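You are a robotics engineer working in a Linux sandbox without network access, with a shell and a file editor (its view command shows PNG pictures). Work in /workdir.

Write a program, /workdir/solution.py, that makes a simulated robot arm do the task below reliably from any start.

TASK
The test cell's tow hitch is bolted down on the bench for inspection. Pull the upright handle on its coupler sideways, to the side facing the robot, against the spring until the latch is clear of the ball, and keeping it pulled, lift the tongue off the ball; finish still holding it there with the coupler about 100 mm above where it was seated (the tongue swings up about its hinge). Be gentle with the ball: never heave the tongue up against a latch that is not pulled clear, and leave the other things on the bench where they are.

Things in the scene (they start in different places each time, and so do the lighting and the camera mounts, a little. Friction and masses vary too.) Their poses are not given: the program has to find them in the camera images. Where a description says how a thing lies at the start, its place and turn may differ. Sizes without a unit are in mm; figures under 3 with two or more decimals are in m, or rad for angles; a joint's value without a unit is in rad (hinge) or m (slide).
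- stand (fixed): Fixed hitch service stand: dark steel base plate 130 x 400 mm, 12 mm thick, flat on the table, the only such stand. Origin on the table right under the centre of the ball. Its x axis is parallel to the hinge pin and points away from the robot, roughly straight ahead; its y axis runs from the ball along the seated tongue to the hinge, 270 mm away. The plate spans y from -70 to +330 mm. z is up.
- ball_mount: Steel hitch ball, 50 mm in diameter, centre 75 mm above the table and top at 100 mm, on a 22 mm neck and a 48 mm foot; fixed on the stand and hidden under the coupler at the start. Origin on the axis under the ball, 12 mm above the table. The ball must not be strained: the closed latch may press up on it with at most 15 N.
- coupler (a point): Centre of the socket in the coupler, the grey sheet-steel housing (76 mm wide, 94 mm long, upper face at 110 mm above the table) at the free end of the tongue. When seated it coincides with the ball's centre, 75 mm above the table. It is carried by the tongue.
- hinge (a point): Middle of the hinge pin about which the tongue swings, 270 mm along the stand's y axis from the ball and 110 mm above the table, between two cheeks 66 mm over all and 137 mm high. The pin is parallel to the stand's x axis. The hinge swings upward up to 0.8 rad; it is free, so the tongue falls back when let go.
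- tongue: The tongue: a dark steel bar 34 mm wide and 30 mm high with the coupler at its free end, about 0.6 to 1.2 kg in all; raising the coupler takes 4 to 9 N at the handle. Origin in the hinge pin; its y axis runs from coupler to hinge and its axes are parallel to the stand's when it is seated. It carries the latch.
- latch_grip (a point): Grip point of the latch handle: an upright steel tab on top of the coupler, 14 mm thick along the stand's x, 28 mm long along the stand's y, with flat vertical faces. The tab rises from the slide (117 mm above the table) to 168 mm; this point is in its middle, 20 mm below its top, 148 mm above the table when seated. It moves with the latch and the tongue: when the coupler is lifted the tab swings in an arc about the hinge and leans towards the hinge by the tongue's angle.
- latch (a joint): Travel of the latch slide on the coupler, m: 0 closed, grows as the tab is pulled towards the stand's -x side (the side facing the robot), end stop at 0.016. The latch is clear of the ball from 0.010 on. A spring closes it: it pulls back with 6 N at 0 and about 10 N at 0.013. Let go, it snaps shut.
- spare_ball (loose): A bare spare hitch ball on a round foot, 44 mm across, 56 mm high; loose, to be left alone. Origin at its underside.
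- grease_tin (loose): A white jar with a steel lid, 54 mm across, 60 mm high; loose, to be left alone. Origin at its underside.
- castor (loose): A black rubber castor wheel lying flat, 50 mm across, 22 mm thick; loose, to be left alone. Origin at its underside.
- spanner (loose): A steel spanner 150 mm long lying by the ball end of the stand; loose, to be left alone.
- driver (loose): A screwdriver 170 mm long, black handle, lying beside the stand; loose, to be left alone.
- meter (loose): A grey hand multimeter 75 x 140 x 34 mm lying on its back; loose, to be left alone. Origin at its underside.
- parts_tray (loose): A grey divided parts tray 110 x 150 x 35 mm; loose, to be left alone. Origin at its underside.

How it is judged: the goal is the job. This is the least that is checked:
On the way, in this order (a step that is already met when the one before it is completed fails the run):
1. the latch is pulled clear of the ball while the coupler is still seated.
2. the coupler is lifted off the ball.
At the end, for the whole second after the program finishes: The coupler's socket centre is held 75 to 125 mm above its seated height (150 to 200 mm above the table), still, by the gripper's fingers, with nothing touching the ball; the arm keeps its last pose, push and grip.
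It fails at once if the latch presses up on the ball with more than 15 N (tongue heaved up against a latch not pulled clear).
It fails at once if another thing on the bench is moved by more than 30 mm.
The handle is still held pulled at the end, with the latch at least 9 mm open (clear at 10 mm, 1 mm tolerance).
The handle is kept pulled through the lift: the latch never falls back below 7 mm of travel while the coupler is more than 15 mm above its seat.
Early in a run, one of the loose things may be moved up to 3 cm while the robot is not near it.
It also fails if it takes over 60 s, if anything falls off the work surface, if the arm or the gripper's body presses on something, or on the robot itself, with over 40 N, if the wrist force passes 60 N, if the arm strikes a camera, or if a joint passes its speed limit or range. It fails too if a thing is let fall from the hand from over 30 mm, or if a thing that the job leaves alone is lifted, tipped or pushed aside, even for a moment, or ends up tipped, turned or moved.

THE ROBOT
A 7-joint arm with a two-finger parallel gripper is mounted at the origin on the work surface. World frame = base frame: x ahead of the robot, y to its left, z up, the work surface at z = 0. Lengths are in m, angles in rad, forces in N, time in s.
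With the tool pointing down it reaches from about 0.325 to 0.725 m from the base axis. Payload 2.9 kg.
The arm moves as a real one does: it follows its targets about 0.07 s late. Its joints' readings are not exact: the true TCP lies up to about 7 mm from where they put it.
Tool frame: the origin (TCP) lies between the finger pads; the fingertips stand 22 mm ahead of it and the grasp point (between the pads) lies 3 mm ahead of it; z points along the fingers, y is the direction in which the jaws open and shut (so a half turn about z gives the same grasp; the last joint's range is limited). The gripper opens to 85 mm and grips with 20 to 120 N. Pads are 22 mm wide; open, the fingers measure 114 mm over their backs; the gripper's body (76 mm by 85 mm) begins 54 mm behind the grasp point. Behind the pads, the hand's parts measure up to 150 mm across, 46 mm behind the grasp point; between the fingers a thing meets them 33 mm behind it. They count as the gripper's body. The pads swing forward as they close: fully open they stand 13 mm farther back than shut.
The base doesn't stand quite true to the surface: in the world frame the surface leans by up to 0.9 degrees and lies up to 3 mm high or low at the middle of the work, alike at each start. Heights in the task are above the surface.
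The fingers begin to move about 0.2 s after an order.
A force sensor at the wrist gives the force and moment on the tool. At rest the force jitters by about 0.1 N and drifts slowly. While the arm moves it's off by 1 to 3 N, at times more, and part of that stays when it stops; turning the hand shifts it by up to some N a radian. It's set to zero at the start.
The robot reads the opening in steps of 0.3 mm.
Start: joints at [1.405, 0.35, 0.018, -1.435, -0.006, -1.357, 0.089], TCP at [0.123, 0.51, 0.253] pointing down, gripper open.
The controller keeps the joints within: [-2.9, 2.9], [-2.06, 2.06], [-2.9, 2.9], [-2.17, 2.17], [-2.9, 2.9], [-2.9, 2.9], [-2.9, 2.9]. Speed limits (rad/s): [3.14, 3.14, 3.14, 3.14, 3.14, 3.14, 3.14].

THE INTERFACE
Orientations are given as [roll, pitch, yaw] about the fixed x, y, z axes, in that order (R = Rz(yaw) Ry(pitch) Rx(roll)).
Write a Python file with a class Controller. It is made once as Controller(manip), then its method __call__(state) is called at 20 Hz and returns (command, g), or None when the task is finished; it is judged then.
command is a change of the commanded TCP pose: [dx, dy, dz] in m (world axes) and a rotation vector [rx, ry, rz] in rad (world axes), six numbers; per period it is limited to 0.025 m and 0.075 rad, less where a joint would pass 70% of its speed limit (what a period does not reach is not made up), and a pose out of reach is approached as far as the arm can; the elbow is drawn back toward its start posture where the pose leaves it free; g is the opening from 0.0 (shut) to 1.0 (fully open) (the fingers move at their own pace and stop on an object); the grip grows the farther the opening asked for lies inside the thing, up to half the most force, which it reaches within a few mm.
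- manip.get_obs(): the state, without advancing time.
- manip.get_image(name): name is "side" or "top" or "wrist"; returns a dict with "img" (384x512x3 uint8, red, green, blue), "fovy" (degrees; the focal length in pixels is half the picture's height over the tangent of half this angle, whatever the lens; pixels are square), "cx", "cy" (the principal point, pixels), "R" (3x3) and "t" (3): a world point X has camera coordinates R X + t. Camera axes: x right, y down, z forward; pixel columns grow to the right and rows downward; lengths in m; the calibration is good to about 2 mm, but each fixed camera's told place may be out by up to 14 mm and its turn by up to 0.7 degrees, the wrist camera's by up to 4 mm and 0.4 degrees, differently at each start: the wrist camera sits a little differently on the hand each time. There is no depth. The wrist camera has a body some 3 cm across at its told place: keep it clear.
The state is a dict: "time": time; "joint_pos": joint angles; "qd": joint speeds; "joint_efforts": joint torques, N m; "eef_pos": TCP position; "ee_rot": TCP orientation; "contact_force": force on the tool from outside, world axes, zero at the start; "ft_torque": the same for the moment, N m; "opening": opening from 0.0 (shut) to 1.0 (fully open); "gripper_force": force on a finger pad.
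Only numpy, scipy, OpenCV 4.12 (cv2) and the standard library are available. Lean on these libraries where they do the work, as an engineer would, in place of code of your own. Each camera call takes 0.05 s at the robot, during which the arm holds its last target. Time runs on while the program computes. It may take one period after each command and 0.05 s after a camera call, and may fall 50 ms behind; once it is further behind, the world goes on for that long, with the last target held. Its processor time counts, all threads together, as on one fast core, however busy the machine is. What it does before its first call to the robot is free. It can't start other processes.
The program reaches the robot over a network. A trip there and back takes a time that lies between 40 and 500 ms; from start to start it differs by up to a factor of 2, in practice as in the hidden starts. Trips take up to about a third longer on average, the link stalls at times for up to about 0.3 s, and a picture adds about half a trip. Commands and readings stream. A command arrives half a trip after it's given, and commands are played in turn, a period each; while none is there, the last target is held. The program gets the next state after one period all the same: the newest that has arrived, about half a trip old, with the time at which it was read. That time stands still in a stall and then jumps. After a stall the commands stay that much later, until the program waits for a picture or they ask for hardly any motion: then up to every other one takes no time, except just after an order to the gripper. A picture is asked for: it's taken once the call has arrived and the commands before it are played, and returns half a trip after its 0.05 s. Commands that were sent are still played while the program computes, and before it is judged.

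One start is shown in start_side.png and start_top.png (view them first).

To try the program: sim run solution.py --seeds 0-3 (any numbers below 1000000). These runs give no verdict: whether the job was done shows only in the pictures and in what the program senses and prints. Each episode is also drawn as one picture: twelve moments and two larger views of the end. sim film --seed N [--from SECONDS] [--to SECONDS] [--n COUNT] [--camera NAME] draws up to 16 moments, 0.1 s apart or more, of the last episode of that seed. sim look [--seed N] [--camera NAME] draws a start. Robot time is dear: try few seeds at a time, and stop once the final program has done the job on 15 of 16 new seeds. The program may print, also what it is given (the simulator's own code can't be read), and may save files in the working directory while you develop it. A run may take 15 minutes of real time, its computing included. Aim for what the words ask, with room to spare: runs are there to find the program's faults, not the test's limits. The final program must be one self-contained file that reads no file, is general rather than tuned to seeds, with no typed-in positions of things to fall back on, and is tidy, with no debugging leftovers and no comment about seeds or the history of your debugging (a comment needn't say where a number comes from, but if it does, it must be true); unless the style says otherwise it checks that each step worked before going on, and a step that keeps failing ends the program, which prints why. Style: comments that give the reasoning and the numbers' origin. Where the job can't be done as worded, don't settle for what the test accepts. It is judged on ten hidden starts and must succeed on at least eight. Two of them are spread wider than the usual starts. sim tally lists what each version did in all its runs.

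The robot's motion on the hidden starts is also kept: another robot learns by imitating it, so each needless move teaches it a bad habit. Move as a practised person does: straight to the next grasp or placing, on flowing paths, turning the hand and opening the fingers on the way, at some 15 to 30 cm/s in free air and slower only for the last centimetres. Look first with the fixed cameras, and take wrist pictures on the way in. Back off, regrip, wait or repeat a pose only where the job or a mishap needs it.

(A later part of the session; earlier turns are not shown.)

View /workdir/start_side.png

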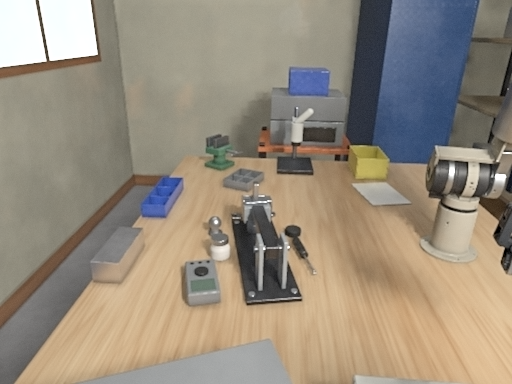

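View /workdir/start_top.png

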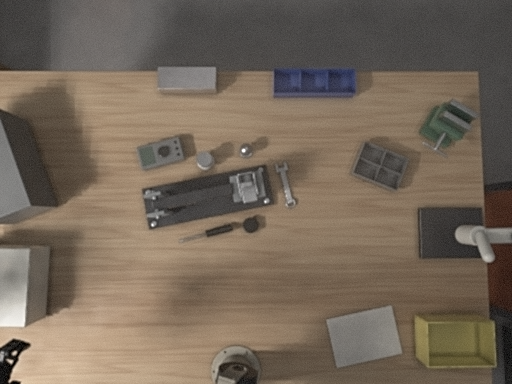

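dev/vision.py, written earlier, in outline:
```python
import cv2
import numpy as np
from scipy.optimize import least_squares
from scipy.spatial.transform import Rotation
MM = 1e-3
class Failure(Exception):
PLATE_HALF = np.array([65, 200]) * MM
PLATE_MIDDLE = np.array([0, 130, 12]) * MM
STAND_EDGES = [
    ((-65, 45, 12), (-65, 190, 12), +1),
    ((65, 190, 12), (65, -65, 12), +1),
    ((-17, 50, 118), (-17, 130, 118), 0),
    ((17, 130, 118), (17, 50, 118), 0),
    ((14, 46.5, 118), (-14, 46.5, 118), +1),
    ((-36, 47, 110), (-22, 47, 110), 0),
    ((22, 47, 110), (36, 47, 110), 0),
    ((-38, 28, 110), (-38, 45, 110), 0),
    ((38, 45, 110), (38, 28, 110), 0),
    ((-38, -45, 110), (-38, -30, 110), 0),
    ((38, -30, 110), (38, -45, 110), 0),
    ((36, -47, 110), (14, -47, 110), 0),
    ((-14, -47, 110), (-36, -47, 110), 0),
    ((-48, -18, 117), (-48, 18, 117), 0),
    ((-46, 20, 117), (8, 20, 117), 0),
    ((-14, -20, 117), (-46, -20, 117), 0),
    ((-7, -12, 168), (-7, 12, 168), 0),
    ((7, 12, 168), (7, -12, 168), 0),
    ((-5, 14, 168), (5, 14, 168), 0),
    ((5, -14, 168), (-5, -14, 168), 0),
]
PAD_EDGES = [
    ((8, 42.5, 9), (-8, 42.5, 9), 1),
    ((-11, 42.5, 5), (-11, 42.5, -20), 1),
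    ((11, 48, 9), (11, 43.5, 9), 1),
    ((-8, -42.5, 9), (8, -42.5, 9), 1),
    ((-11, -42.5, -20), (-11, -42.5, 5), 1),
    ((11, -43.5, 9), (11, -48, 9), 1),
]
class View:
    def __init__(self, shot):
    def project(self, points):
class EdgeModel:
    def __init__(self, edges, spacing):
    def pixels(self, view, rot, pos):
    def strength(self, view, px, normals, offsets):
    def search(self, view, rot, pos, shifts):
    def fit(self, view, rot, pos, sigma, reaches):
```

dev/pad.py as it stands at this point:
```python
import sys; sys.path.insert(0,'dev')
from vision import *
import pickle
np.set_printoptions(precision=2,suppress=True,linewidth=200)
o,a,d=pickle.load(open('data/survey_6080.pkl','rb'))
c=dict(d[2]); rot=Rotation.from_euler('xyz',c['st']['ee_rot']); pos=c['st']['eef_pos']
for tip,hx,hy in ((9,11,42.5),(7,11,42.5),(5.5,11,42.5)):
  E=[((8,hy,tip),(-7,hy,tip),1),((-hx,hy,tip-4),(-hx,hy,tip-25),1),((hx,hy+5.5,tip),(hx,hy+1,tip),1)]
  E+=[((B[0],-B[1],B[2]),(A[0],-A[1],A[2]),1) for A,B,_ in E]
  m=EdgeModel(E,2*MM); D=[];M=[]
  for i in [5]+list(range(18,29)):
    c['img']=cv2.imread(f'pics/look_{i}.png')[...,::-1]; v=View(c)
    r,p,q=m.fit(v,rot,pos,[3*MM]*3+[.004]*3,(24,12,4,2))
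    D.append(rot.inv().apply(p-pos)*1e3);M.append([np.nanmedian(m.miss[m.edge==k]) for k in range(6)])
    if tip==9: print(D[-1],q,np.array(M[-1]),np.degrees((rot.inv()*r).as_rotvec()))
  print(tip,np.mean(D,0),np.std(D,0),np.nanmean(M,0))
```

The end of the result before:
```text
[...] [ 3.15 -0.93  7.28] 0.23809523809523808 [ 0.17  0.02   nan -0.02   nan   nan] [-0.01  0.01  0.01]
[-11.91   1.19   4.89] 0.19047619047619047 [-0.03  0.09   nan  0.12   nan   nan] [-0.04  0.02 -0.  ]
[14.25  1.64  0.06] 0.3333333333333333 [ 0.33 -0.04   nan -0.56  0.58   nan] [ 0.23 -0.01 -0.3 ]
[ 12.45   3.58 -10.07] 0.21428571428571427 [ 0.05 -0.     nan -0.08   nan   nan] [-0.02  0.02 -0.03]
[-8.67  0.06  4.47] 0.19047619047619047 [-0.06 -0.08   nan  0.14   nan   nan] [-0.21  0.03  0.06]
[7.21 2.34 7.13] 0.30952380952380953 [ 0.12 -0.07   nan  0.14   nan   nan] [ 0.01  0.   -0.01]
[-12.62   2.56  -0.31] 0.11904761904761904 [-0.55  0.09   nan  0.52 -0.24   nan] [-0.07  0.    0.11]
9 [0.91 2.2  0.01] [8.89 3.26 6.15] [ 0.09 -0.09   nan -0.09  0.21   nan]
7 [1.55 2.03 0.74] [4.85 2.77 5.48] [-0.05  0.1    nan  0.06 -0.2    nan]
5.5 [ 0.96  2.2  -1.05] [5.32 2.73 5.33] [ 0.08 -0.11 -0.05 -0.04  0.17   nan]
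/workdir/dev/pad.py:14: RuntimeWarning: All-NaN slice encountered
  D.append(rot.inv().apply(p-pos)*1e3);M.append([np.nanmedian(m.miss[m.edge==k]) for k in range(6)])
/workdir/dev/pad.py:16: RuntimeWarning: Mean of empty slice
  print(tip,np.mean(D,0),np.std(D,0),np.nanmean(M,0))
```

```bash
cd /workdir; sed -i 's/^  m=EdgeModel(E,2\*MM)/  E=[(B,A,1) for A,B,_ in E]; m=EdgeModel(E,2*MM)/' dev/pad.py; python3 dev/pad.py
```

```text
[-1.    0.4  -3.46] 0.7857142857142857 [-0.6   0.47  3.16 -0.04  0.11   nan] [ 0.1  -0.04  0.06]
[-0.32 -3.5  -2.69] 0.7619047619047619 [-0.43  0.35  3.61 -0.03  0.09   nan] [ 0.08 -0.05  0.06]
[-1.82 -0.21 -1.72] 0.7619047619047619 [-0.43  0.32  3.15 -0.03  0.12   nan] [-0.09 -0.09  0.49]
[ 1.46 -0.7  -3.64] 0.7619047619047619 [-0.3   0.26  3.65 -0.03  0.04   nan] [ 0.01 -0.05  0.05]
[ 1.28 -0.74  0.97] 0.6428571428571429 [-0.66  0.94  1.55 -0.05  0.18   nan] [-0.01 -0.07  0.33]
[ 3.63  0.25 -0.5 ] 0.6190476190476191 [-0.55  1.02  2.02 -0.15  0.15   nan] [-0.03 -0.06  0.75]
[ 1.11  0.33 -4.84] 0.7857142857142857 [-0.16  0.23  3.51 -0.    0.12   nan] [ 0.05 -0.2   0.05]
[ 0.98 -1.89 -3.07] 0.7619047619047619 [-0.41  0.53  2.79 -0.04  0.09   nan] [-0.02 -0.27  0.26]
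[ 0.12 -2.26 -2.83] 0.7619047619047619 [-0.27  0.4   3.3  -0.06  0.07   nan] [-0.06 -0.05  0.59]
[ 0.71  0.81 -3.09] 0.7142857142857143 [-0.57  0.94  1.96 -0.06  0.13   nan] [-0.05 -0.06  0.55]
[-1.51 -3.2  -0.79] 0.7142857142857143 [-0.79  0.74  1.38 -0.06  0.14   nan] [-0.   -0.08  0.42]
[-2.02  0.31 -0.74] 0.7619047619047619 [-0.22  0.16  3.42 -0.03  0.18   nan] [-0.14 -0.19  0.33]
9 [ 0.22 -0.87 -2.2 ] [1.58 1.42 1.58] [-0.45  0.53  2.79 -0.05  0.12   nan]
7 [ 0.2  -0.86 -0.23] [1.55 1.41 1.63] [-0.5   0.56  2.48 -0.04  0.11   nan]
5.5 [ 0.17 -0.85  1.24] [1.59 1.41 1.57] [-0.52  0.64  2.5  -0.07  0.1    nan]
/workdir/dev/pad.py:14: RuntimeWarning: All-NaN slice encountered
  D.append(rot.inv().apply(p-pos)*1e3);M.append([np.nanmedian(m.miss[m.edge==k]) for k in range(6)])
/workdir/dev/pad.py:16: RuntimeWarning: Mean of empty slice
  print(tip,np.mean(D,0),np.std(D,0),np.nanmean(M,0))
```

```bash
cd /workdir; cat > dev/vision.py <<'E'
import cv2
import numpy as np
from scipy.optimize import least_squares
from scipy.spatial.transform import Rotation

cv2.setNumThreads(1)  # all threads count as robot time, so more of them gain nothing
MM = 1e-3
DEG = np.pi / 180


class Failure(Exception):
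    """A step did not work; the message says why."""


# ---------------------------------------------------------------------------------------------
# Geometry
# ---------------------------------------------------------------------------------------------
# Points in the stand's frame, from the task's drawing figures.
PLATE_HALF = np.array([65, 200]) * MM
PLATE_MIDDLE = np.array([0, 130, 12]) * MM
SOCKET = np.array([0, 0, 75]) * MM
HINGE = np.array([0, 270, 110]) * MM
GRIP = np.array([0, 0, 148]) * MM  # wrist pictures show the closed tab right above the ball

# Straight edges as (start, end, signed), in mm. A signed edge is known to be brighter on its
# left, going from start to end in the picture; steel against steel may be either way round.
PLATE_EDGES = [
    ((-65, -65, 12), (-65, 325, 12), True), ((-60, 330, 12), (60, 330, 12), True),
    ((65, 325, 12), (65, -65, 12), True), ((60, -70, 12), (-60, -70, 12), True),
]
# What the wrist camera sees from the viewpoint. The slide's outline and the tongue's end are
# triangulated from wrist pictures; the rest are the task's figures.
HITCH_EDGES = [
    # base plate
    ((-65, 45, 12), (-65, 190, 12), True), ((65, 190, 12), (65, -65, 12), True),
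    # tongue
    ((-17, 50, 118), (-17, 130, 118), False), ((17, 130, 118), (17, 50, 118), False),
    ((14, 46.5, 118), (-14, 46.5, 118), True),
    # coupler housing
    ((-36, 47, 110), (-22, 47, 110), False), ((22, 47, 110), (36, 47, 110), False),
    ((-38, 28, 110), (-38, 45, 110), False), ((38, 45, 110), (38, 28, 110), False),
    ((-38, -45, 110), (-38, -30, 110), False), ((38, -30, 110), (38, -45, 110), False),
    ((36, -47, 110), (14, -47, 110), False), ((-14, -47, 110), (-36, -47, 110), False),
    # latch slide
    ((-48, -18, 117), (-48, 18, 117), False), ((-46, 20, 117), (8, 20, 117), False),
    ((-14, -20, 117), (-46, -20, 117), False),
    # top of the tab
    ((-7, -12, 168), (-7, 12, 168), False), ((7, 12, 168), (7, -12, 168), False),
    ((-5, 14, 168), (5, 14, 168), False), ((5, -14, 168), (-5, -14, 168), False),
]
# Outline of the fully open pads in the tool frame, fitted to wrist pictures of twelve starts.
PAD_EDGES = [
    ((-7, 42.5, 7), (8, 42.5, 7), True), ((8, -42.5, 7), (-7, -42.5, 7), True),
    ((-11, 42.5, -18), (-11, 42.5, 3), True), ((-11, -42.5, 3), (-11, -42.5, -18), True),
    ((9.7, 43.5, 7), (9.7, 48, 7), True), ((9.7, -48, 7), (9.7, -43.5, 7), True),
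]


# ---------------------------------------------------------------------------------------------
# Seeing
# ---------------------------------------------------------------------------------------------
class View:
    """One picture with its told calibration."""

    def __init__(self, shot):
        self.img, self.R, self.t = shot["img"], np.asarray(shot["R"]), np.asarray(shot["t"])
        f = self.img.shape[0] / 2 / np.tan(shot["fovy"] * DEG / 2)
        self.K = np.array([[f, 0, shot["cx"]], [0, f, shot["cy"]], [0, 0, 1]])
        # Red separates the wooden bench best from dark steel and black pads.
        red = cv2.GaussianBlur(self.img[..., 0].astype(np.float32), (0, 0), 0.7)
        self.gradient = np.dstack([cv2.Sobel(red, cv2.CV_32F, 1, 0, scale=1 / 8),
                                   cv2.Sobel(red, cv2.CV_32F, 0, 1, scale=1 / 8)])

    def project(self, points):
        q = (points @ self.R.T + self.t) @ self.K.T
        return q[..., :2] / q[..., 2:]


class EdgeModel:
    """Points along a rigid thing's edges, to be matched with the edges in a picture."""

    def __init__(self, edges, spacing):
        points, tangents, signed = [], [], []
        for start, end, is_signed in edges:
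            start, end = np.array(start) * MM, np.array(end) * MM
            length = np.linalg.norm(end - start)
            n = int(np.clip(length / spacing, 4, 20))  # short edges count, long ones don't swamp
            points += list(np.linspace(start, end, n))
            tangents += [(end - start) / length] * n
            signed += [is_signed] * n
        self.points, self.tangents, self.signed = map(np.array, (points, tangents, signed))

    def _pixels(self, view, rot, pos):
        """The points in the picture, and the edges' normals there."""
        world = rot.apply(self.points) + pos
        px = view.project(world)
        along = view.project(world + MM * rot.apply(self.tangents)) - px
        along /= np.linalg.norm(along, axis=1, keepdims=True)
        return px, np.c_[along[:, 1], -along[:, 0]]

    def _contrast(self, view, px, normals):
        """Gradient across the edge at px[point, candidate], in grey levels per pixel."""
        g = cv2.remap(view.gradient, px.astype(np.float32), None, cv2.INTER_LINEAR)
        g = g[..., 0] * normals[:, :1] + g[..., 1] * normals[:, 1:]
        return np.where(self.signed[:, None], np.maximum(g, 0), np.abs(g))

    def search(self, view, rot, pos, spans, steps):
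        """Try a grid of shifts along the thing's axes; return the best place."""
        axes = [np.arange(-span, span + step / 2, step) for span, step in zip(spans, steps)]
        places = pos + rot.apply(np.stack(np.meshgrid(*axes), axis=-1).reshape(-1, 3))
        _, normals = self._pixels(view, rot, pos)
        contrast = self._contrast(view, view.project(rot.apply(self.points)[:, None] + places), normals)
        # The cap makes many edges in place win over a few glaring ones.
        return places[np.minimum(contrast, 10).sum(axis=0).argmax()]

    def fit(self, view, rot, pos, sigma, reaches):
        """Refine a pose by drawing the points to the picture's edges within `reaches` pixels.

        `sigma` says how far the pose may be out (3 shifts, 3 turns, the thing's own axes), which
        holds what the picture leaves open. Returns rotation, position and the share of points
        that end within a pixel of an edge.
        """
        def pose(v):
            return rot * Rotation.from_rotvec(v[3:] * sigma[3:]), pos + rot.apply(v[:3] * sigma[:3])

        def misses(v):
            r, p = pose(v)
            return np.sum((view.project(r.apply(self.points) + p) - target) * normals, axis=1)

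        v = np.zeros(6)
        for reach in reaches:
            px, normals = self._pixels(view, *pose(v))
            offsets = np.arange(-reach, reach + 0.1, 0.25)
            c = self._contrast(view, px[:, None] + normals[:, None] * offsets[:, None], normals)
            c, before, after, offsets = c[:, 1:-1], c[:, :-2], c[:, 2:], offsets[1:-1]
            peak = (c >= before) & (c > after) & (c > 3)  # above the pictures' noise
            rating = peak * np.sqrt(c) * np.exp(-(offsets / reach) ** 2)  # strong and near
            found = peak.any(axis=1)
            target = px + normals * offsets[rating.argmax(axis=1), None]
            v = least_squares(lambda u: np.r_[misses(u)[found], u], v,
                              loss="soft_l1", f_scale=0.5, max_nfev=6).x
        return *pose(v), np.mean(found & (np.abs(misses(v)) < 1))


PLATE = EdgeModel(PLATE_EDGES, 15 * MM)
HITCH = EdgeModel(HITCH_EDGES, 5 * MM)
PADS = EdgeModel(PAD_EDGES, 2 * MM)


def find_stand(view):
    """The stand's pose from the top camera: a grey rectangle of known size with wood around it."""
    # Redraw the bench in front of the arm as a map at the height of the plate's face.
    cell, corner, size = 6 * MM, np.array([0.15, -0.6]), (125, 200)
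    to_world = np.array([[cell, 0, corner[0]], [0, cell, corner[1]], [0, 0, PLATE_MIDDLE[2]]])
    homography = view.K @ (view.R @ to_world + np.outer(view.t, [0, 0, 1]))
    bench = cv2.warpPerspective(cv2.blur(view.img, (2, 2)), homography, size,
                                flags=cv2.INTER_LINEAR | cv2.WARP_INVERSE_MAP).astype(np.float32)
    warmth = (bench[..., 0] - bench[..., 2]) / (bench.sum(axis=2) + 30)  # shadows keep their hue
    grey = np.clip(1 - warmth / np.median(warmth), 0, 1)  # 0 on wood, 1 on steel

    x, y = np.meshgrid(*[np.arange(-38, 39) * cell] * 2)
    candidates = []
    for yaw in np.arange(-75, 76, 3) * DEG:  # the stand's x axis points away from the robot
        beyond = np.maximum(np.abs(x * np.cos(yaw) + y * np.sin(yaw)) - PLATE_HALF[0],
                            np.abs(y * np.cos(yaw) - x * np.sin(yaw)) - PLATE_HALF[1])
        inside, rim = beyond < 0, (beyond >= 0) & (beyond < 15 * MM)
        kernel = (inside / inside.sum() - rim / rim.sum()).astype(np.float32)
        _, score, _, place = cv2.minMaxLoc(cv2.filter2D(grey, -1, kernel))
        candidates.append((score, yaw, place))
    score, yaw, place = max(candidates)
    rot = Rotation.from_euler("z", yaw)
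    pos = to_world @ [*place, 1] - rot.apply(PLATE_MIDDLE)
    rot, pos, _ = PLATE.fit(view, rot, pos, np.array([6 * MM, 6 * MM, 0, 0, 0, 3 * DEG]), (4, 2))
    return rot, pos, score


def measure_hitch(view, tool_rot, tool_pos, stand_rot, stand_pos):
    """The stand's pose from a wrist picture, in the frame of the arm's own readings.

    The pads are in the same picture. Taking the hitch relative to them cancels both the error in
    the camera's told place and the error in the arm's readings.
    """
    # The camera's told place may be out by 4 mm, and its turn by 0.4 degrees (1 mm at the pads).
    seen = PADS.search(view, tool_rot, tool_pos, [6 * MM] * 3, [1 * MM, 1 * MM, 2 * MM])
    _, seen, pad_share = PADS.fit(view, tool_rot, seen, np.array([2 * MM] * 3 + [0.3 * DEG] * 3), (4, 2))
    # The top camera may be out by 14 mm and 0.7 degrees (15 mm at the bench), the arm by 7 mm.
    pos = HITCH.search(view, stand_rot, stand_pos, [40 * MM, 40 * MM, 14 * MM], [2 * MM, 2 * MM, 7 * MM])
    rot, pos, share = HITCH.fit(view, stand_rot, pos, np.array([5 * MM] * 3 + [0.5 * DEG] * 2 + [1.5 * DEG]),
                                (6, 4, 2, 2))
    return rot, pos + tool_pos - seen, pad_share, share
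E
cat > dev/tv.py <<'E'
import sys,time,glob; sys.path.insert(0,'dev')
from vision import *
import pickle
np.set_printoptions(precision=2,suppress=True,linewidth=200)
o,a,d=pickle.load(open('data/survey_6080.pkl','rb'))
c=dict(d[2]); rot=Rotation.from_euler('xyz',c['st']['ee_rot']); pos=c['st']['eef_pos'];D=[]
for i in [5]+list(range(18,29)):
    c['img']=cv2.imread(f'pics/look_{i}.png')[...,::-1]; v=View(c)
    s=PADS.search(v,rot,pos,[6*MM]*3,[MM,MM,2*MM]);r,p,q=PADS.fit(v,rot,s,np.array([2 * MM] * 3 + [0.3 * DEG] * 3), (4, 2))
    D.append(rot.inv().apply(p-pos)*1e3);print(D[-1],q)
print(np.mean(D,0))
c=dict(d[0])
for i in range(6,18):
    c['img']=cv2.imread(f'pics/look_{i}.png')[...,::-1].copy(); t=time.time(); r,p,s=find_stand(View(c)); print(r.as_euler('xyz',True),p*1e3,s,time.time()-t)
for f in sorted(glob.glob('data/survey*')):
    o,a,d=pickle.load(open(f,'rb')); r0,p0,s=find_stand(View(d[0])); print(f,r0.as_euler('xyz',True),p0*1e3)
    for c in d[3:8]:
        t=time.time();v=View(c)
        pos = HITCH.search(v, r0, p0, [40 * MM, 40 * MM, 14 * MM], [2 * MM, 2 * MM, 7 * MM]); t1=time.time()
        r,p,q=HITCH.fit(v,r0,pos, np.array([5 * MM] * 3 + [0.5 * DEG] * 2 + [1.5 * DEG]),(6,4,2,2))
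        print(pos*1e3,r.as_euler('xyz',True),(p+r.apply(GRIP))*1e3,round(q,2),t1-t,time.time()-t1)
E
python3 dev/tv.py
```

```text
[-1.01  0.33 -1.71] 0.8333333333333334
[-0.52 -3.58 -0.9 ] 0.9047619047619048
[-1.97 -0.35  0.13] 0.8095238095238095
[ 1.31 -0.72 -1.99] 0.8571428571428571
[ 1.54 -0.82  3.07] 0.8571428571428571
[ 3.69 -0.02  1.42] 0.9285714285714286
[ 0.94  0.24 -3.11] 0.8809523809523809
[ 0.9  -2.   -1.21] 0.8571428571428571
[ 0.05 -2.36 -1.12] 0.8809523809523809
[ 0.92  0.65 -1.22] 0.9761904761904762
[-1.31 -3.32  1.46] 0.8809523809523809
[-2.18  0.24  0.91] 0.9285714285714286
[ 0.2  -0.97 -0.36]
[ 0.    0.   -0.05] [608.83 -89.48   0.  ] 0.7823470830917358 0.08659100532531738
[ 0.    0.   35.33] [584.55 -88.19   0.  ] 0.7732201218605042 0.08457374572753906
[ 0.    0.   -6.24] [ 552.25 -143.15    0.  ] 0.7627732157707214 0.08251619338989258
[0.   0.   7.79] [ 570.76 -116.45    0.  ] 0.7375144958496094 0.08375310897827148
[0.   0.   9.91] [514.9  -74.77   0.  ] 0.71927410364151 0.08368897438049316
[ 0.   0.  -2.7] [ 543.89 -106.75    0.  ] 0.7466636300086975 0.08193612098693848
[0.   0.   4.06] [ 532.27 -191.07    0.  ] 0.5800010561943054 0.08155012130737305
[  0.     0.   -14.26] [ 533.53 -186.99    0.  ] 0.8042423725128174 0.08269524574279785
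[ 0.    0.   37.01] [561.68  46.13   0.  ] 0.7497228980064392 0.08173727989196777
[ 0.    0.   12.66] [493.18 -50.75   0.  ] 0.7515761852264404 0.08224868774414062
[ 0.    0.   -2.69] [ 469.82 -195.98    0.  ] 0.6801332831382751 0.08295822143554688
[  0.     0.   -29.83] [421.48 -43.06   0.  ] 0.7381739020347595 0.0816342830657959
data/survey_5686.pkl [ 0.    0.   34.86] [570.2  -62.23   0.  ]
[573.42 -84.36  -7.  ] [ 0.16  0.67 35.08] [575.   -84.46 139.74] 0.84 0.09998941421508789 0.010426998138427734
[573.42 -84.36  -7.  ] [ 0.35  0.61 34.88] [574.65 -83.76 140.15] 0.79 0.0424501895904541 0.01153564453125
[575.06 -83.21  -7.  ] [ 0.59  0.85 34.9 ] [575.24 -83.15 140.15] 0.76 0.04365277290344238 0.011201858520507812
[576.2  -84.85 -14.  ] [ 0.46  0.52 35.03] [574.79 -83.13 139.39] 0.66 0.044287681579589844 0.011356115341186523
[573.42 -84.36  -7.  ] [ 0.5   0.21 35.33] [574.87 -83.63 141.78] 0.67 0.04461026191711426 0.011473894119262695
data/survey_6080.pkl [ 0.    0.   -0.02] [608.91 -89.75   0.  ]
[594.91 -93.75  -7.  ] [-0.38  0.91  0.52] [596.86 -92.08 142.8 ] 0.86 0.041582345962524414 0.010646581649780273
[594.91 -91.75  -7.  ] [0.16 0.91 0.59] [596.95 -92.16 141.12] 0.87 0.04144406318664551 0.0112457275390625
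[594.91 -91.75  -7.  ] [0.22 0.9  0.55] [597.05 -91.82 141.12] 0.75 0.04262495040893555 0.010661125183105469
[594.91 -91.75  -7.  ] [0.29 0.69 0.71] [596.45 -91.82 140.2 ] 0.73 0.04129314422607422 0.011058568954467773
[594.91 -93.75  -7.  ] [-0.16  0.53  0.66] [596.85 -91.63 142.47] 0.7 0.04309844970703125 0.012222528457641602
```

```bash
cd /workdir; cat > dev/exp_tail.py <<'E'

import pickle
def ease(n):
    u=np.linspace(0,1,n+1)[1:]; return u*u*(3-2*u)
class Controller:
    def __init__(s,m): s.m=m; s.it=s.run(); s.log=[]; s.g=1.; s.ph=''; s.shots=[]
    def __call__(s,st):
        s.st=st; r=next(s.it,None)
        s.log.append((s.ph,st,s.p.copy(),s.R.as_rotvec()))
        if r is None: pickle.dump((s.log,s.shots,s.stand),open('/workdir/data/exp_%d.pkl'%(s.stand[1][0]*1e4),'wb'))
        return r
    def to(s,p,R):
        c=np.r_[p-s.p,(R*s.R.inv()).as_rotvec()]; s.p,s.R=p,R; return c,s.g
    def go(s,p,R,T):
        p0,R0=s.p,s.R; dr=(R*R0.inv()).as_rotvec()
        for u in ease(int(T*20)): yield s.to(p0+(p-p0)*u,Rotation.from_rotvec(dr*u)*R0)
    def wait(s,T):
        for i in range(int(T*20)): yield s.to(s.p,s.R)
    def sync(s):
        s.st=s.m.get_obs(); s.p=s.st['eef_pos'].copy(); s.R=Rotation.from_euler('xyz',s.st['ee_rot'])
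    def snap(s,n):
        c=s.m.get_image(n); c['st']=s.m.get_obs(); s.shots.append(c); return View(c)
    def run(s):
        s.sync(); r,p,sc=find_stand(s.snap('top'))
        H=Rotation.from_euler('xyz',[np.pi,0,np.pi/2])
        yield from s.go(p+r.apply([0,.02,.24]),r*H,3.2)
        yield from s.wait(.1)
        v=s.snap('wrist'); s.sync()
        r,p,a,b=measure_hitch(v,s.R,s.p,r,p); s.stand=(r.as_rotvec(),p); print(r.as_euler('xyz',True),p,a,b)
        s.ph='down'; s.g=.42
        yield from s.go(p+r.apply([0,0,.205]),r*H,.7)
        yield from s.go(p+r.apply([0,0,.152]),r*H,.8)
        yield from s.wait(.4); s.ph='close'; s.g=0.
        yield from s.wait(1.2); s.snap('wrist'); s.ph='pull'
        p0=s.p
        for k in range(1,110):
            if r.inv().apply(s.st['contact_force'])[0]>20: break
            yield s.to(p0+r.apply([-k*.00025,0,0]),s.R)
        yield from s.wait(.6); s.snap('wrist'); s.ph='back'
        yield from s.go(s.p+r.apply([.003,0,0]),s.R,.6)
        yield from s.wait(.5); s.ph='lift'
        p0,R0=s.p,s.R; h=p+r.apply(HINGE)
        for u in ease(50):
            T=Rotation.from_rotvec(r.apply([-.37*u,0,0])); yield s.to(h+T.apply(p0-h),T*R0)
        s.ph='hold'
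        yield from s.wait(1); s.snap('wrist'); s.snap('side')
E
cat dev/vision.py dev/exp_tail.py > dev/exp.py; sim run dev/exp.py --seeds 2
cat > dev/show.py <<'E'
import pickle,sys,numpy as np,cv2,glob,os
from scipy.spatial.transform import Rotation as Rot
np.set_printoptions(precision=1,suppress=True,linewidth=200,floatmode='fixed',sign=' ')
f=sys.argv[1] if len(sys.argv)>1 else max(glob.glob('data/exp_*'),key=os.path.getmtime)
log,shots,(rv,p)=pickle.load(open(f,'rb')); r=Rot.from_rotvec(rv).inv()
for i,(ph,st,c,cr) in enumerate(log):
    if i>55 and i%2==0: print(i,ph,'%.2f'%st['time'],r.apply(c-p)*1e3,r.apply(st['eef_pos']-p)*1e3,r.apply(st['contact_force']),'%.1f %.0f'%(st['opening']*85,st['gripper_force']),r.apply(st['ft_torque']),'%.3f'%np.abs(st['qd']).max())
im=[c['img'][...,::-1] for c in shots][:6]; im+=[im[0]*0]*(6-len(im))
cv2.imwrite('m.png',np.vstack([np.hstack(im[:3]),np.hstack(im[3:])]))
E
python3 dev/show.py
```

View /workdir/m.png

```text
seed 2: ran (20.8 s, 0.24 s of it while the program computed)
  peaks (forces smoothed over 0.04 s; joint_speed as a share of its limit): {'wrist_N': 25.08, 'joint_speed': 0.34}
  printed:
    [ 0.28701439  0.27280354 -4.6949713 ] [ 0.54139248 -0.1442408  -0.01103667] 0.8333333333333334 0.7027027027027027
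seed 2 drawn, picture: /workdir/pics/film_4_2.png
1 run
56  3.19 [ -0.7  43.8 251.1] [-47.9  92.6 257.7] [ 0.0 -0.4  0.6] 85.0 0 [-0.0 -0.0 -0.0] 0.617
58  3.29 [   7.1   34.4  251.0] [-33.4  74.4 257.8] [ 0.7 -0.8  0.2] 85.0 0 [-0.0 -0.0  0.0] 0.542
60  3.39 [  12.4   27.9  251.0] [-20.5  58.5 257.8] [ 0.3 -0.5  1.1] 85.0 0 [-0.0 -0.0 -0.0] 0.467
62  3.49 [  15.2   24.5  251.0] [ -9.5  45.4 257.7] [-0.1 -0.3  0.7] 85.0 0 [-0.0 -0.0 -0.0] 0.392
64  3.59 [  15.6   24.1  251.0] [ -0.6  35.5 257.5] [ 0.7 -0.6  0.9] 85.0 0 [-0.0 -0.0 -0.0] 0.313
66 down 3.69 [  15.4   25.5  255.3] [   6.5   27.9  257.5] [ 0.3 -0.9  1.0] 85.0 0 [-0.0 -0.0 -0.0] 0.219
68 down 4.34 [  13.8   22.8  250.0] [  15.7   25.7  256.5] [ 0.6 -0.1  0.8] 85.0 0 [-0.0 -0.0 -0.0] 0.004
70 down 4.44 [  11.1   18.3  241.2] [  15.8   25.7  256.5] [ 0.5 -0.1  0.7] 85.0 0 [-0.0 -0.0 -0.0] 0.004
72 down 4.54 [   7.8   12.9  230.5] [  15.9   25.7  256.5] [ 0.3 -0.5  1.1] 85.0 0 [-0.0 -0.0 -0.0] 0.058
74 down 4.64 [   4.6    7.5  219.9] [  16.6   25.8  254.9] [ 0.6 -0.2  2.4] 85.0 0 [-0.0 -0.0 -0.0] 0.150
76 down 4.74 [   1.8    3.1  211.0] [  14.6   24.9  246.1] [ 0.6 -0.1  1.3] 78.5 0 [ 0.0 -0.0 -0.0] 0.265
78 down 4.84 [   0.2    0.4  205.7] [  11.1   20.5  235.0] [ 0.5  1.2  0.5] 64.7 0 [ 0.0 -0.0  0.0] 0.302
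80 down 4.94 [ -0.0   0.0 204.4] [   6.9   11.8  224.0] [ 0.4 -0.3  0.4] 50.0 0 [-0.0 -0.0  0.0] 0.282
82 down 5.04 [   0.0    0.0  200.1] [   3.1    3.8  214.3] [-0.7 -0.2  0.2] 36.1 0 [ 0.0 -0.0 -0.0] 0.225
84 down 5.14 [   0.0    0.0  192.7] [  0.0  -3.0 207.4] [-0.5 -1.7  0.4] 35.6 0 [-0.1  0.0 -0.0] 0.137
86 down 5.24 [   0.0    0.0  183.4] [ -0.3  -2.2 204.7] [-0.0 -0.1  0.5] 35.6 0 [-0.0 -0.0 -0.0] 0.076
88 down 5.34 [  0.0  -0.0 173.6] [  0.2  -1.4 203.0] [ 0.1 -0.1  1.2] 35.6 0 [-0.0 -0.0 -0.0] 0.104
90 down 5.44 [ -0.0   0.0 164.3] [  0.3  -0.4 198.6] [-0.1  0.2  1.1] 35.6 0 [ 0.0 -0.0  0.0] 0.174
92 down 5.54 [ -0.0   0.0 156.9] [  0.6  -0.1 192.4] [-0.4 -0.2  1.8] 35.6 0 [ 0.0 -0.0 -0.0] 0.220
94 down 5.64 [   0.0    0.0  152.6] [   0.5    0.2  182.0] [ 0.2  0.5  0.7] 35.6 0 [-0.0 -0.0  0.0] 0.228
96 down 5.74 [   0.0    0.0  152.0] [   0.3    0.3  171.1] [ 0.6 -0.3  0.8] 35.6 0 [-0.0 -0.0  0.0] 0.213
98 down 5.84 [   0.0    0.0  152.0] [   0.2    0.2  161.7] [ 0.1 -0.1  0.8] 35.6 0 [-0.0 -0.0 -0.0] 0.170
100 down 5.94 [   0.0    0.0  152.0] [   0.1    0.2  155.2] [ 0.0 -0.2  0.3] 35.6 0 [-0.0 -0.0 -0.0] 0.100
102 down 6.04 [   0.0    0.0  152.0] [   0.0    0.1  152.6] [ 0.3  0.2  0.4] 35.6 0 [-0.0 -0.0  0.0] 0.051
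104 close 6.14 [   0.0    0.0  152.0] [   0.1    0.1  151.9] [ 0.1 -0.0  0.6] 35.6 0 [-0.0 -0.0  0.0] 0.053
106 close 6.24 [   0.0    0.0  152.0] [   0.0    0.1  151.3] [ 0.3 -0.2  0.7] 35.6 0 [ 0.0 -0.0 -0.0] 0.049
108 close 6.34 [   0.0    0.0  152.0] [ -0.1   0.0 150.6] [ 0.4 -0.1  0.6] 35.6 0 [-0.0 -0.0  0.0] 0.048
110 close 6.44 [   0.0    0.0  152.0] [ -0.2   0.1 150.0] [ 0.3 -0.1  0.8] 35.6 0 [-0.0 -0.0 -0.0] 0.047
112 close 6.54 [   0.0    0.0  152.0] [ -0.3   0.1 149.6] [ 0.2 -0.3  0.5] 35.6 0 [ 0.0 -0.0  0.0] 0.044
114 close 6.64 [   0.0    0.0  152.0] [ -0.1   0.1 150.5] [-0.1 -0.1  0.6] 28.5 0 [-0.0 -0.0 -0.0] 0.044
116 close 6.74 [   0.0    0.0  152.0] [ -0.8   0.1 151.3] [-1.6 -0.7  0.7] 13.9 6 [-0.2 -0.3  0.0] 0.231
118 close 6.84 [   0.0    0.0  152.0] [ -0.7   0.1 151.4] [-1.1 -0.2 -1.3] 13.3 64 [-0.1 -0.1  0.1] 0.041
120 close 6.93 [   0.0    0.0  152.0] [ -0.7   0.1 151.4] [-1.0 -0.5 -2.3] 13.3 64 [-0.1 -0.1  0.2] 0.041
122 close 7.04 [   0.0    0.0  152.0] [ -0.7   0.1 151.5] [-1.0 -0.8 -3.6] 13.3 64 [-0.1 -0.1  0.2] 0.037
124 close 7.14 [   0.0    0.0  152.0] [ -0.7   0.1 151.5] [-0.9 -0.7 -4.6] 13.3 64 [-0.2 -0.1  0.2] 0.035
126 close 7.24 [   0.0    0.0  152.0] [ -0.7   0.1 151.5] [-1.4 -0.9 -5.4] 13.3 63 [-0.2 -0.0  0.2] 0.035
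128 pull 7.34 [ -0.2   0.0 152.0] [ -0.7   0.1 151.5] [-2.0 -0.8 -6.4] 13.3 63 [-0.2  0.1  0.2] 0.032
130 pull 7.86 [ -0.7   0.0 152.0] [ -0.7   0.2 151.9] [-4.4 -0.2 -7.3] 13.3 63 [-0.2  0.5  0.2] 0.001
132 pull 7.96 [ -1.3   0.0 152.0] [ -0.6   0.2 151.9] [-4.6 -0.1 -7.4] 13.3 63 [-0.2  0.6  0.3] 0.002
134 pull 8.06 [ -1.7   0.0 152.0] [ -0.6   0.2 152.0] [-5.2 -0.4 -7.5] 13.3 63 [-0.3  0.7  0.2] 0.012
136 pull 8.16 [ -2.2   0.0 152.0] [ -0.6   0.2 152.2] [-4.2  0.2 -7.5] 13.3 63 [-0.2  0.6  0.2] 0.027
138 pull 8.26 [ -2.7   0.0 152.0] [ -0.6   0.3 152.4] [-2.9  0.1 -7.8] 13.3 63 [-0.2  0.6  0.2] 0.026
140 pull 8.36 [ -3.2   0.0 152.0] [ -0.7   0.3 152.5] [-1.3  0.0 -7.9] 13.3 63 [-0.3  0.4  0.2] 0.027
142 pull 8.46 [ -3.8  -0.0 152.0] [ -0.7   0.3 152.6] [ 1.1 -0.2 -8.0] 13.3 63 [-0.4  0.2  0.2] 0.023
144 pull 8.56 [ -4.2   0.0 152.0] [ -0.8   0.3 152.7] [ 2.2 -0.6 -7.9] 13.3 63 [-0.4  0.2  0.2] 0.027
146 pull 8.66 [ -4.7   0.0 152.0] [ -0.8   0.3 152.7] [ 4.6 -1.0 -8.3] 13.3 63 [-0.5  0.0  0.2] 0.023
148 pull 8.76 [ -5.2   0.0 152.0] [ -0.9   0.3 152.9] [ 7.2 -1.6 -9.0] 13.3 62 [-0.7 -0.3  0.1] 0.019
150 pull 8.86 [ -5.7   0.0 152.0] [ -1.4   0.4 152.9] [ 7.1 -1.4 -8.6] 13.3 62 [-0.7 -0.3  0.2] 0.020
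152 pull 8.96 [ -6.2   0.0 152.0] [ -1.8   0.3 152.9] [ 7.3 -1.3 -8.8] 13.3 62 [-0.7 -0.3  0.1] 0.021
154 pull 9.06 [ -6.7   0.0 152.0] [ -2.3   0.4 152.9] [ 7.5 -1.4 -8.7] 13.3 62 [-0.7 -0.3  0.2] 0.020
156 pull 9.16 [ -7.2   0.0 152.0] [ -2.8   0.4 152.9] [ 7.7 -1.6 -9.1] 13.3 62 [-0.7 -0.3  0.2] 0.021
158 pull 9.26 [ -7.7   0.0 152.0] [ -3.2   0.4 152.9] [ 7.8 -1.4 -9.1] 13.3 62 [-0.7 -0.3  0.1] 0.019
160 pull 9.36 [ -8.2   0.0 152.0] [ -3.7   0.4 152.9] [ 8.0 -1.5 -8.9] 13.3 62 [-0.7 -0.3  0.1] 0.020
162 pull 9.46 [ -8.7   0.0 152.0] [ -4.1   0.4 152.9] [ 8.1 -1.5 -8.8] 13.3 62 [-0.8 -0.3  0.1] 0.019
164 pull 9.56 [ -9.2   0.0 152.0] [ -4.6   0.4 152.9] [ 8.2 -1.8 -9.0] 13.3 62 [-0.8 -0.3  0.2] 0.019
166 pull 9.66 [ -9.8   0.0 152.0] [ -5.0   0.4 152.9] [ 8.6 -1.7 -8.9] 13.3 62 [-0.8 -0.3  0.1] 0.018
168 pull 9.76 [-10.2   0.0 152.0] [ -5.5   0.4 152.9] [ 8.5 -1.7 -9.2] 13.3 62 [-0.8 -0.4  0.1] 0.019
170 pull 9.86 [-10.7   0.0 152.0] [ -5.9   0.4 152.9] [ 8.8 -1.6 -9.4] 13.3 62 [-0.8 -0.4  0.1] 0.019
172 pull 9.95 [-11.2   0.0 152.0] [ -6.4   0.4 152.9] [ 8.8 -1.6 -9.6] 13.3 62 [-0.8 -0.4  0.1] 0.018
174 pull 10.06 [-11.7   0.0 152.0] [ -6.9   0.4 152.9] [ 9.1 -1.7 -9.4] 13.3 62 [-0.8 -0.4  0.1] 0.019
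176 pull 10.16 [-12.3   0.0 152.0] [ -7.3   0.4 152.9] [ 9.3 -1.7 -9.8] 13.3 62 [-0.8 -0.4  0.1] 0.018
178 pull 10.26 [-12.7   0.0 152.0] [ -7.8   0.4 153.0] [ 9.5 -2.0 -9.7] 13.3 62 [-0.8 -0.4  0.1] 0.016
180 pull 10.36 [-13.2   0.0 152.0] [ -8.2   0.4 153.0] [ 9.8 -1.9 -9.8] 13.3 62 [-0.8 -0.4  0.1] 0.018
182 pull 10.46 [-13.7   0.0 152.0] [ -8.7   0.4 153.0] [ 9.9 -1.9 -9.8] 13.3 62 [-0.8 -0.4  0.1] 0.017
184 pull 10.56 [-14.2   0.0 152.0] [ -9.1   0.4 153.0] [10.0 -1.9 -9.8] 13.3 62 [-0.8 -0.5  0.1] 0.019
186 pull 10.66 [-14.8   0.0 152.0] [ -9.6   0.4 153.0] [10.2 -1.6 -9.7] 13.3 62 [-0.8 -0.4  0.1] 0.017
188 pull 10.76 [-15.2   0.0 152.0] [-10.1   0.4 153.1] [ 9.9 -1.6 -9.2] 13.3 62 [-0.9 -0.4  0.1] 0.016
190 pull 10.86 [-15.7   0.0 152.0] [-10.6   0.4 153.3] [ 9.6 -1.8 -8.5] 13.3 62 [-0.9 -0.4  0.1] 0.015
192 pull 10.96 [-16.2   0.0 152.0] [-11.0   0.5 153.3] [10.0 -2.1 -8.7] 13.3 62 [-0.9 -0.4  0.1] 0.017
194 pull 11.06 [-16.7   0.0 152.0] [-11.5   0.4 153.3] [10.0 -2.0 -8.7] 13.3 62 [-0.9 -0.4  0.1] 0.017
196 pull 11.16 [-17.2   0.0 152.0] [-12.0   0.5 153.3] [10.1 -1.8 -8.6] 13.3 62 [-0.9 -0.4  0.1] 0.019
198 pull 11.26 [-17.7   0.0 152.0] [-12.4   0.5 153.4] [10.3 -1.8 -8.6] 13.3 62 [-0.9 -0.4  0.1] 0.017
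200 pull 11.36 [-18.3   0.0 152.0] [-12.9   0.5 153.4] [10.2 -2.1 -8.7] 13.3 62 [-1.0 -0.4  0.1] 0.016
202 pull 11.46 [-18.7   0.0 152.0] [-13.3   0.4 153.4] [10.3 -1.9 -8.6] 13.3 62 [-1.0 -0.4  0.1] 0.016
204 pull 11.56 [-19.2   0.0 152.0] [-13.8   0.5 153.4] [10.6 -2.0 -8.7] 13.3 62 [-1.0 -0.4  0.1] 0.017
206 pull 11.66 [-19.7   0.0 152.0] [-14.2   0.5 153.4] [10.7 -1.9 -8.7] 13.3 62 [-1.0 -0.4  0.1] 0.018
208 pull 11.76 [-20.2   0.0 152.0] [-14.7   0.5 153.4] [11.1 -1.8 -8.6] 13.3 62 [-1.0 -0.4  0.1] 0.014
210 pull 11.86 [-20.8  -0.0 152.0] [-15.2   0.5 153.4] [11.2 -2.0 -8.6] 13.3 62 [-1.0 -0.4  0.1] 0.016
212 pull 11.96 [-21.2   0.0 152.0] [-15.6   0.4 153.5] [11.3 -2.0 -8.5] 13.3 62 [-1.0 -0.4  0.1] 0.016
214 pull 12.06 [-21.7   0.0 152.0] [-16.1   0.5 153.5] [11.4 -2.1 -8.8] 13.3 62 [-1.0 -0.5  0.1] 0.016
216 pull 12.16 [-22.2   0.0 152.0] [-16.5   0.5 153.5] [11.5 -1.9 -8.9] 13.3 62 [-1.0 -0.5  0.1] 0.017
218 pull 12.26 [-22.7   0.0 152.0] [-16.9   0.5 153.6] [11.7 -2.2 -8.7] 13.3 62 [-1.0 -0.5  0.1] 0.017
220 pull 12.36 [-23.3   0.0 152.0] [-17.0   0.5 153.7] [13.3 -2.0 -8.7] 13.3 62 [-1.0 -0.6  0.0] 0.017
222 pull 12.46 [-23.7   0.0 152.0] [-17.0   0.6 154.0] [14.7 -2.6 -8.2] 13.3 62 [-1.0 -0.6 -0.0] 0.018
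224 pull 12.56 [-24.2   0.0 152.0] [-17.1   0.6 154.3] [15.6 -2.8 -7.8] 13.3 62 [-0.9 -0.7 -0.0] 0.013
226 pull 12.66 [-24.7   0.0 152.0] [-17.1   0.6 154.6] [16.9 -3.0 -7.5] 13.3 62 [-0.9 -0.8 -0.0] 0.013
228 pull 12.76 [-25.2   0.0 152.0] [-17.1   0.7 154.8] [17.9 -3.2 -7.2] 13.3 63 [-0.8 -0.9 -0.0] 0.019
230 pull 12.86 [-25.8   0.0 152.0] [-17.1   0.7 155.1] [18.7 -3.8 -6.8] 13.3 64 [-0.9 -1.0 -0.0] 0.013
232 pull 12.96 [-26.0   0.0 152.0] [-17.2   0.7 155.4] [20.4 -3.7 -7.0] 13.3 66 [-0.9 -1.1 -0.0] 0.013
234 pull 13.06 [-26.0   0.0 152.0] [-17.2   0.8 155.5] [21.7 -3.8 -7.2] 13.3 67 [-0.9 -1.3 -0.0] 0.014
236 pull 13.16 [-26.0   0.0 152.0] [-17.2   0.8 155.7] [22.8 -4.1 -7.2] 13.3 69 [-1.0 -1.4 -0.0] 0.015
238 pull 13.26 [-26.0   0.0 152.0] [-17.2   0.8 155.9] [23.9 -4.1 -7.1] 13.3 71 [-1.1 -1.5 -0.0] 0.006
240 pull 13.36 [-26.0   0.0 152.0] [-17.2   0.8 156.0] [23.7 -4.4 -7.0] 13.3 71 [-1.1 -1.5 -0.0] 0.004
242 pull 13.46 [-26.0   0.0 152.0] [-17.3   0.9 155.9] [23.7 -4.4 -7.0] 13.3 71 [-1.1 -1.5 -0.0] 0.003
244 back 13.56 [-25.9   0.0 152.0] [-17.2   0.8 155.9] [23.7 -4.4 -7.1] 13.3 71 [-1.1 -1.5 -0.0] 0.004
246 back 14.07 [-25.5   0.0 152.0] [-17.2   0.9 155.9] [23.8 -4.4 -7.0] 13.3 71 [-1.1 -1.5 -0.0] 0.002
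248 back 14.17 [-24.9   0.0 152.0] [-17.2   0.9 155.9] [23.8 -4.4 -7.1] 13.3 71 [-1.1 -1.5 -0.0] 0.002
250 back 14.27 [-24.1   0.0 152.0] [-17.2   0.9 156.0] [23.7 -4.3 -7.1] 13.3 71 [-1.1 -1.5 -0.0] 0.002
252 back 14.37 [-23.5   0.0 152.0] [-17.2   0.8 155.9] [23.7 -4.4 -7.2] 13.3 71 [-1.1 -1.5 -0.0] 0.012
254 back 14.47 [-23.1   0.0 152.0] [-17.2   0.9 155.9] [23.1 -4.5 -6.9] 13.3 70 [-1.1 -1.4 -0.0] 0.006
256 back 14.57 [-23.0   0.0 152.0] [-17.2   0.9 155.9] [22.7 -4.2 -7.1] 13.3 70 [-1.0 -1.3 -0.0] 0.006
258 back 14.67 [-23.0   0.0 152.0] [-17.2   0.8 155.8] [22.3 -4.0 -6.7] 13.3 70 [-1.0 -1.3 -0.0] 0.005
260 back 14.77 [-23.0   0.0 152.0] [-17.2   0.8 155.9] [20.6 -4.0 -7.1] 13.3 70 [-1.0 -1.0 -0.0] 0.003
262 back 14.87 [-23.0   0.0 152.0] [-17.1   0.9 155.9] [19.9 -3.8 -7.1] 13.3 69 [-1.0 -0.9 -0.0] 0.003
264 back 14.97 [-23.0   0.0 152.0] [-17.1   0.8 155.9] [19.7 -3.8 -7.1] 13.3 69 [-1.0 -0.9 -0.0] 0.002
266 lift 15.07 [-23.0   0.0 152.1] [-17.1   0.9 155.9] [19.6 -3.8 -7.0] 13.3 69 [-1.0 -0.9 -0.0] 0.002
268 lift 15.16 [-23.0   0.2 153.0] [-17.2   0.8 155.8] [19.4 -3.7 -7.1] 13.3 69 [-1.0 -0.9 -0.0] 0.003
270 lift 15.27 [-23.0   0.4 154.8] [-17.1   0.8 155.8] [19.4 -3.8 -7.1] 13.3 69 [-1.0 -0.8 -0.0] 0.002
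272 lift 15.37 [-23.0   0.9 157.3] [-17.1   0.8 155.8] [19.4 -3.4 -7.1] 13.3 69 [-1.0 -0.8 -0.0] 0.009
274 lift 15.47 [-23.0   1.5 160.5] [-17.1   0.8 155.9] [18.6 -2.9 -6.8] 13.3 69 [-0.8 -0.7 -0.0] 0.034
276 lift 15.57 [-23.0   2.2 164.3] [-17.1   0.9 156.2] [18.6 -3.3 -5.7] 13.3 68 [-0.6 -0.8 -0.0] 0.078
278 lift 15.67 [-23.0   3.1 168.7] [-17.1   1.0 157.0] [19.3 -3.4 -5.6] 13.3 66 [-0.5 -1.0  0.0] 0.039
280 lift 15.77 [-23.0   4.2 173.4] [-17.2   1.3 159.2] [20.1 -2.1 -6.6] 13.3 67 [-0.6 -1.1  0.1] 0.104
282 lift 15.87 [-23.0   5.5 178.5] [-17.2   1.9 162.6] [19.6 -3.0 -6.2] 13.3 66 [-0.6 -1.1  0.1] 0.136
284 lift 15.97 [-23.0   6.9 183.9] [-17.2   2.6 166.7] [20.2 -3.9 -6.4] 13.3 66 [-0.6 -1.1  0.1] 0.159
286 lift 16.07 [-23.0   8.6 189.5] [-17.2   3.6 171.2] [19.9 -3.3 -6.6] 13.3 66 [-0.6 -1.1  0.2] 0.174
288 lift 16.17 [-23.0  10.4 195.2] [-17.2   4.6 176.1] [19.8 -3.5 -6.8] 13.3 66 [-0.6 -1.1  0.2] 0.186
290 lift 16.27 [-23.0  12.3 200.9] [-17.2   5.8 181.4] [20.3 -3.6 -6.8] 13.3 66 [-0.6 -1.1  0.2] 0.195
292 lift 16.37 [-23.0  14.4 206.6] [-17.3   7.3 186.8] [20.3 -3.8 -6.2] 13.3 66 [-0.6 -1.1  0.3] 0.209
294 lift 16.47 [-23.0  16.6 212.2] [-17.3   8.8 192.5] [20.4 -4.4 -6.5] 13.3 66 [-0.5 -1.1  0.3] 0.214
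296 lift 16.57 [-23.0  18.8 217.6] [-17.3  10.6 198.3] [20.3 -4.2 -6.1] 13.3 66 [-0.5 -1.1  0.3] 0.216
298 lift 16.67 [-23.0  21.1 222.7] [-17.3  12.5 204.0] [20.3 -3.8 -6.9] 13.3 66 [-0.5 -1.2  0.4] 0.215
300 lift 16.77 [-23.0  23.3 227.5] [-17.3  14.5 209.6] [19.9 -4.4 -5.9] 13.3 66 [-0.5 -1.2  0.4] 0.212
302 lift 16.87 [-23.0  25.4 231.9] [-17.3  16.5 215.1] [20.2 -4.7 -5.8] 13.3 66 [-0.4 -1.2  0.4] 0.204
304 lift 16.97 [-23.0  27.4 235.8] [-17.3  18.7 220.4] [20.9 -4.3 -6.1] 13.3 66 [-0.4 -1.2  0.5] 0.196
306 lift 17.07 [-23.0  29.2 239.2] [-17.3  20.8 225.4] [20.6 -3.6 -5.9] 13.3 66 [-0.4 -1.2  0.5] 0.181
308 lift 17.17 [-23.0  30.8 242.1] [-17.3  22.9 230.0] [19.7 -4.5 -5.6] 13.3 66 [-0.4 -1.2  0.5] 0.166
310 lift 17.27 [-23.0  32.1 244.3] [-17.3  24.9 234.2] [20.6 -4.2 -5.5] 13.3 65 [-0.3 -1.2  0.5] 0.149
312 lift 17.37 [-23.0  32.9 245.9] [-17.4  26.7 237.9] [20.4 -3.7 -5.4] 13.3 65 [-0.3 -1.2  0.5] 0.127
314 lift 17.47 [-23.0  33.4 246.7] [-17.4  28.3 241.1] [20.3 -4.6 -6.0] 13.3 65 [-0.3 -1.2  0.6] 0.106
316 hold 17.57 [-23.0  33.5 246.8] [-17.3  29.7 243.7] [20.6 -4.4 -5.2] 13.3 65 [-0.3 -1.2  0.6] 0.082
318 hold 17.67 [-23.0  33.5 246.8] [-17.4  30.7 245.6] [20.2 -4.5 -5.3] 13.3 65 [-0.3 -1.2  0.6] 0.058
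320 hold 17.77 [-23.0  33.5 246.8] [-17.4  31.4 246.8] [20.5 -4.5 -5.5] 13.3 65 [-0.3 -1.1  0.6] 0.034
322 hold 17.87 [-23.0  33.5 246.8] [-17.4  31.7 247.3] [20.8 -4.2 -5.4] 13.3 65 [-0.3 -1.1  0.6] 0.012
324 hold 17.97 [-23.0  33.5 246.8] [-17.4  31.7 247.5] [20.9 -4.1 -5.9] 13.3 65 [-0.2 -1.1  0.6] 0.009
326 hold 18.07 [-23.0  33.5 246.8] [-17.4  31.8 247.6] [21.0 -4.0 -5.9] 13.3 66 [-0.2 -1.1  0.6] 0.009
328 hold 18.17 [-23.0  33.5 246.8] [-17.4  31.8 247.7] [21.3 -3.9 -6.0] 13.3 66 [-0.2 -1.2  0.7] 0.010
330 hold 18.27 [-23.0  33.5 246.8] [-17.4  31.9 247.7] [21.2 -3.6 -6.1] 13.3 66 [-0.2 -1.2  0.7] 0.009
332 hold 18.37 [-23.0  33.5 246.8] [-17.4  31.9 247.9] [21.6 -3.6 -6.1] 13.3 66 [-0.3 -1.2  0.7] 0.008
334 hold 18.47 [-23.0  33.5 246.8] [-17.4  32.0 247.9] [21.6 -3.4 -6.2] 13.3 66 [-0.3 -1.2  0.7] 0.008
336 hold 18.57 [-23.0  33.5 246.8] [-17.4  32.0 248.0] [21.9 -3.3 -6.7] 13.3 66 [-0.3 -1.2  0.7] 0.008
```

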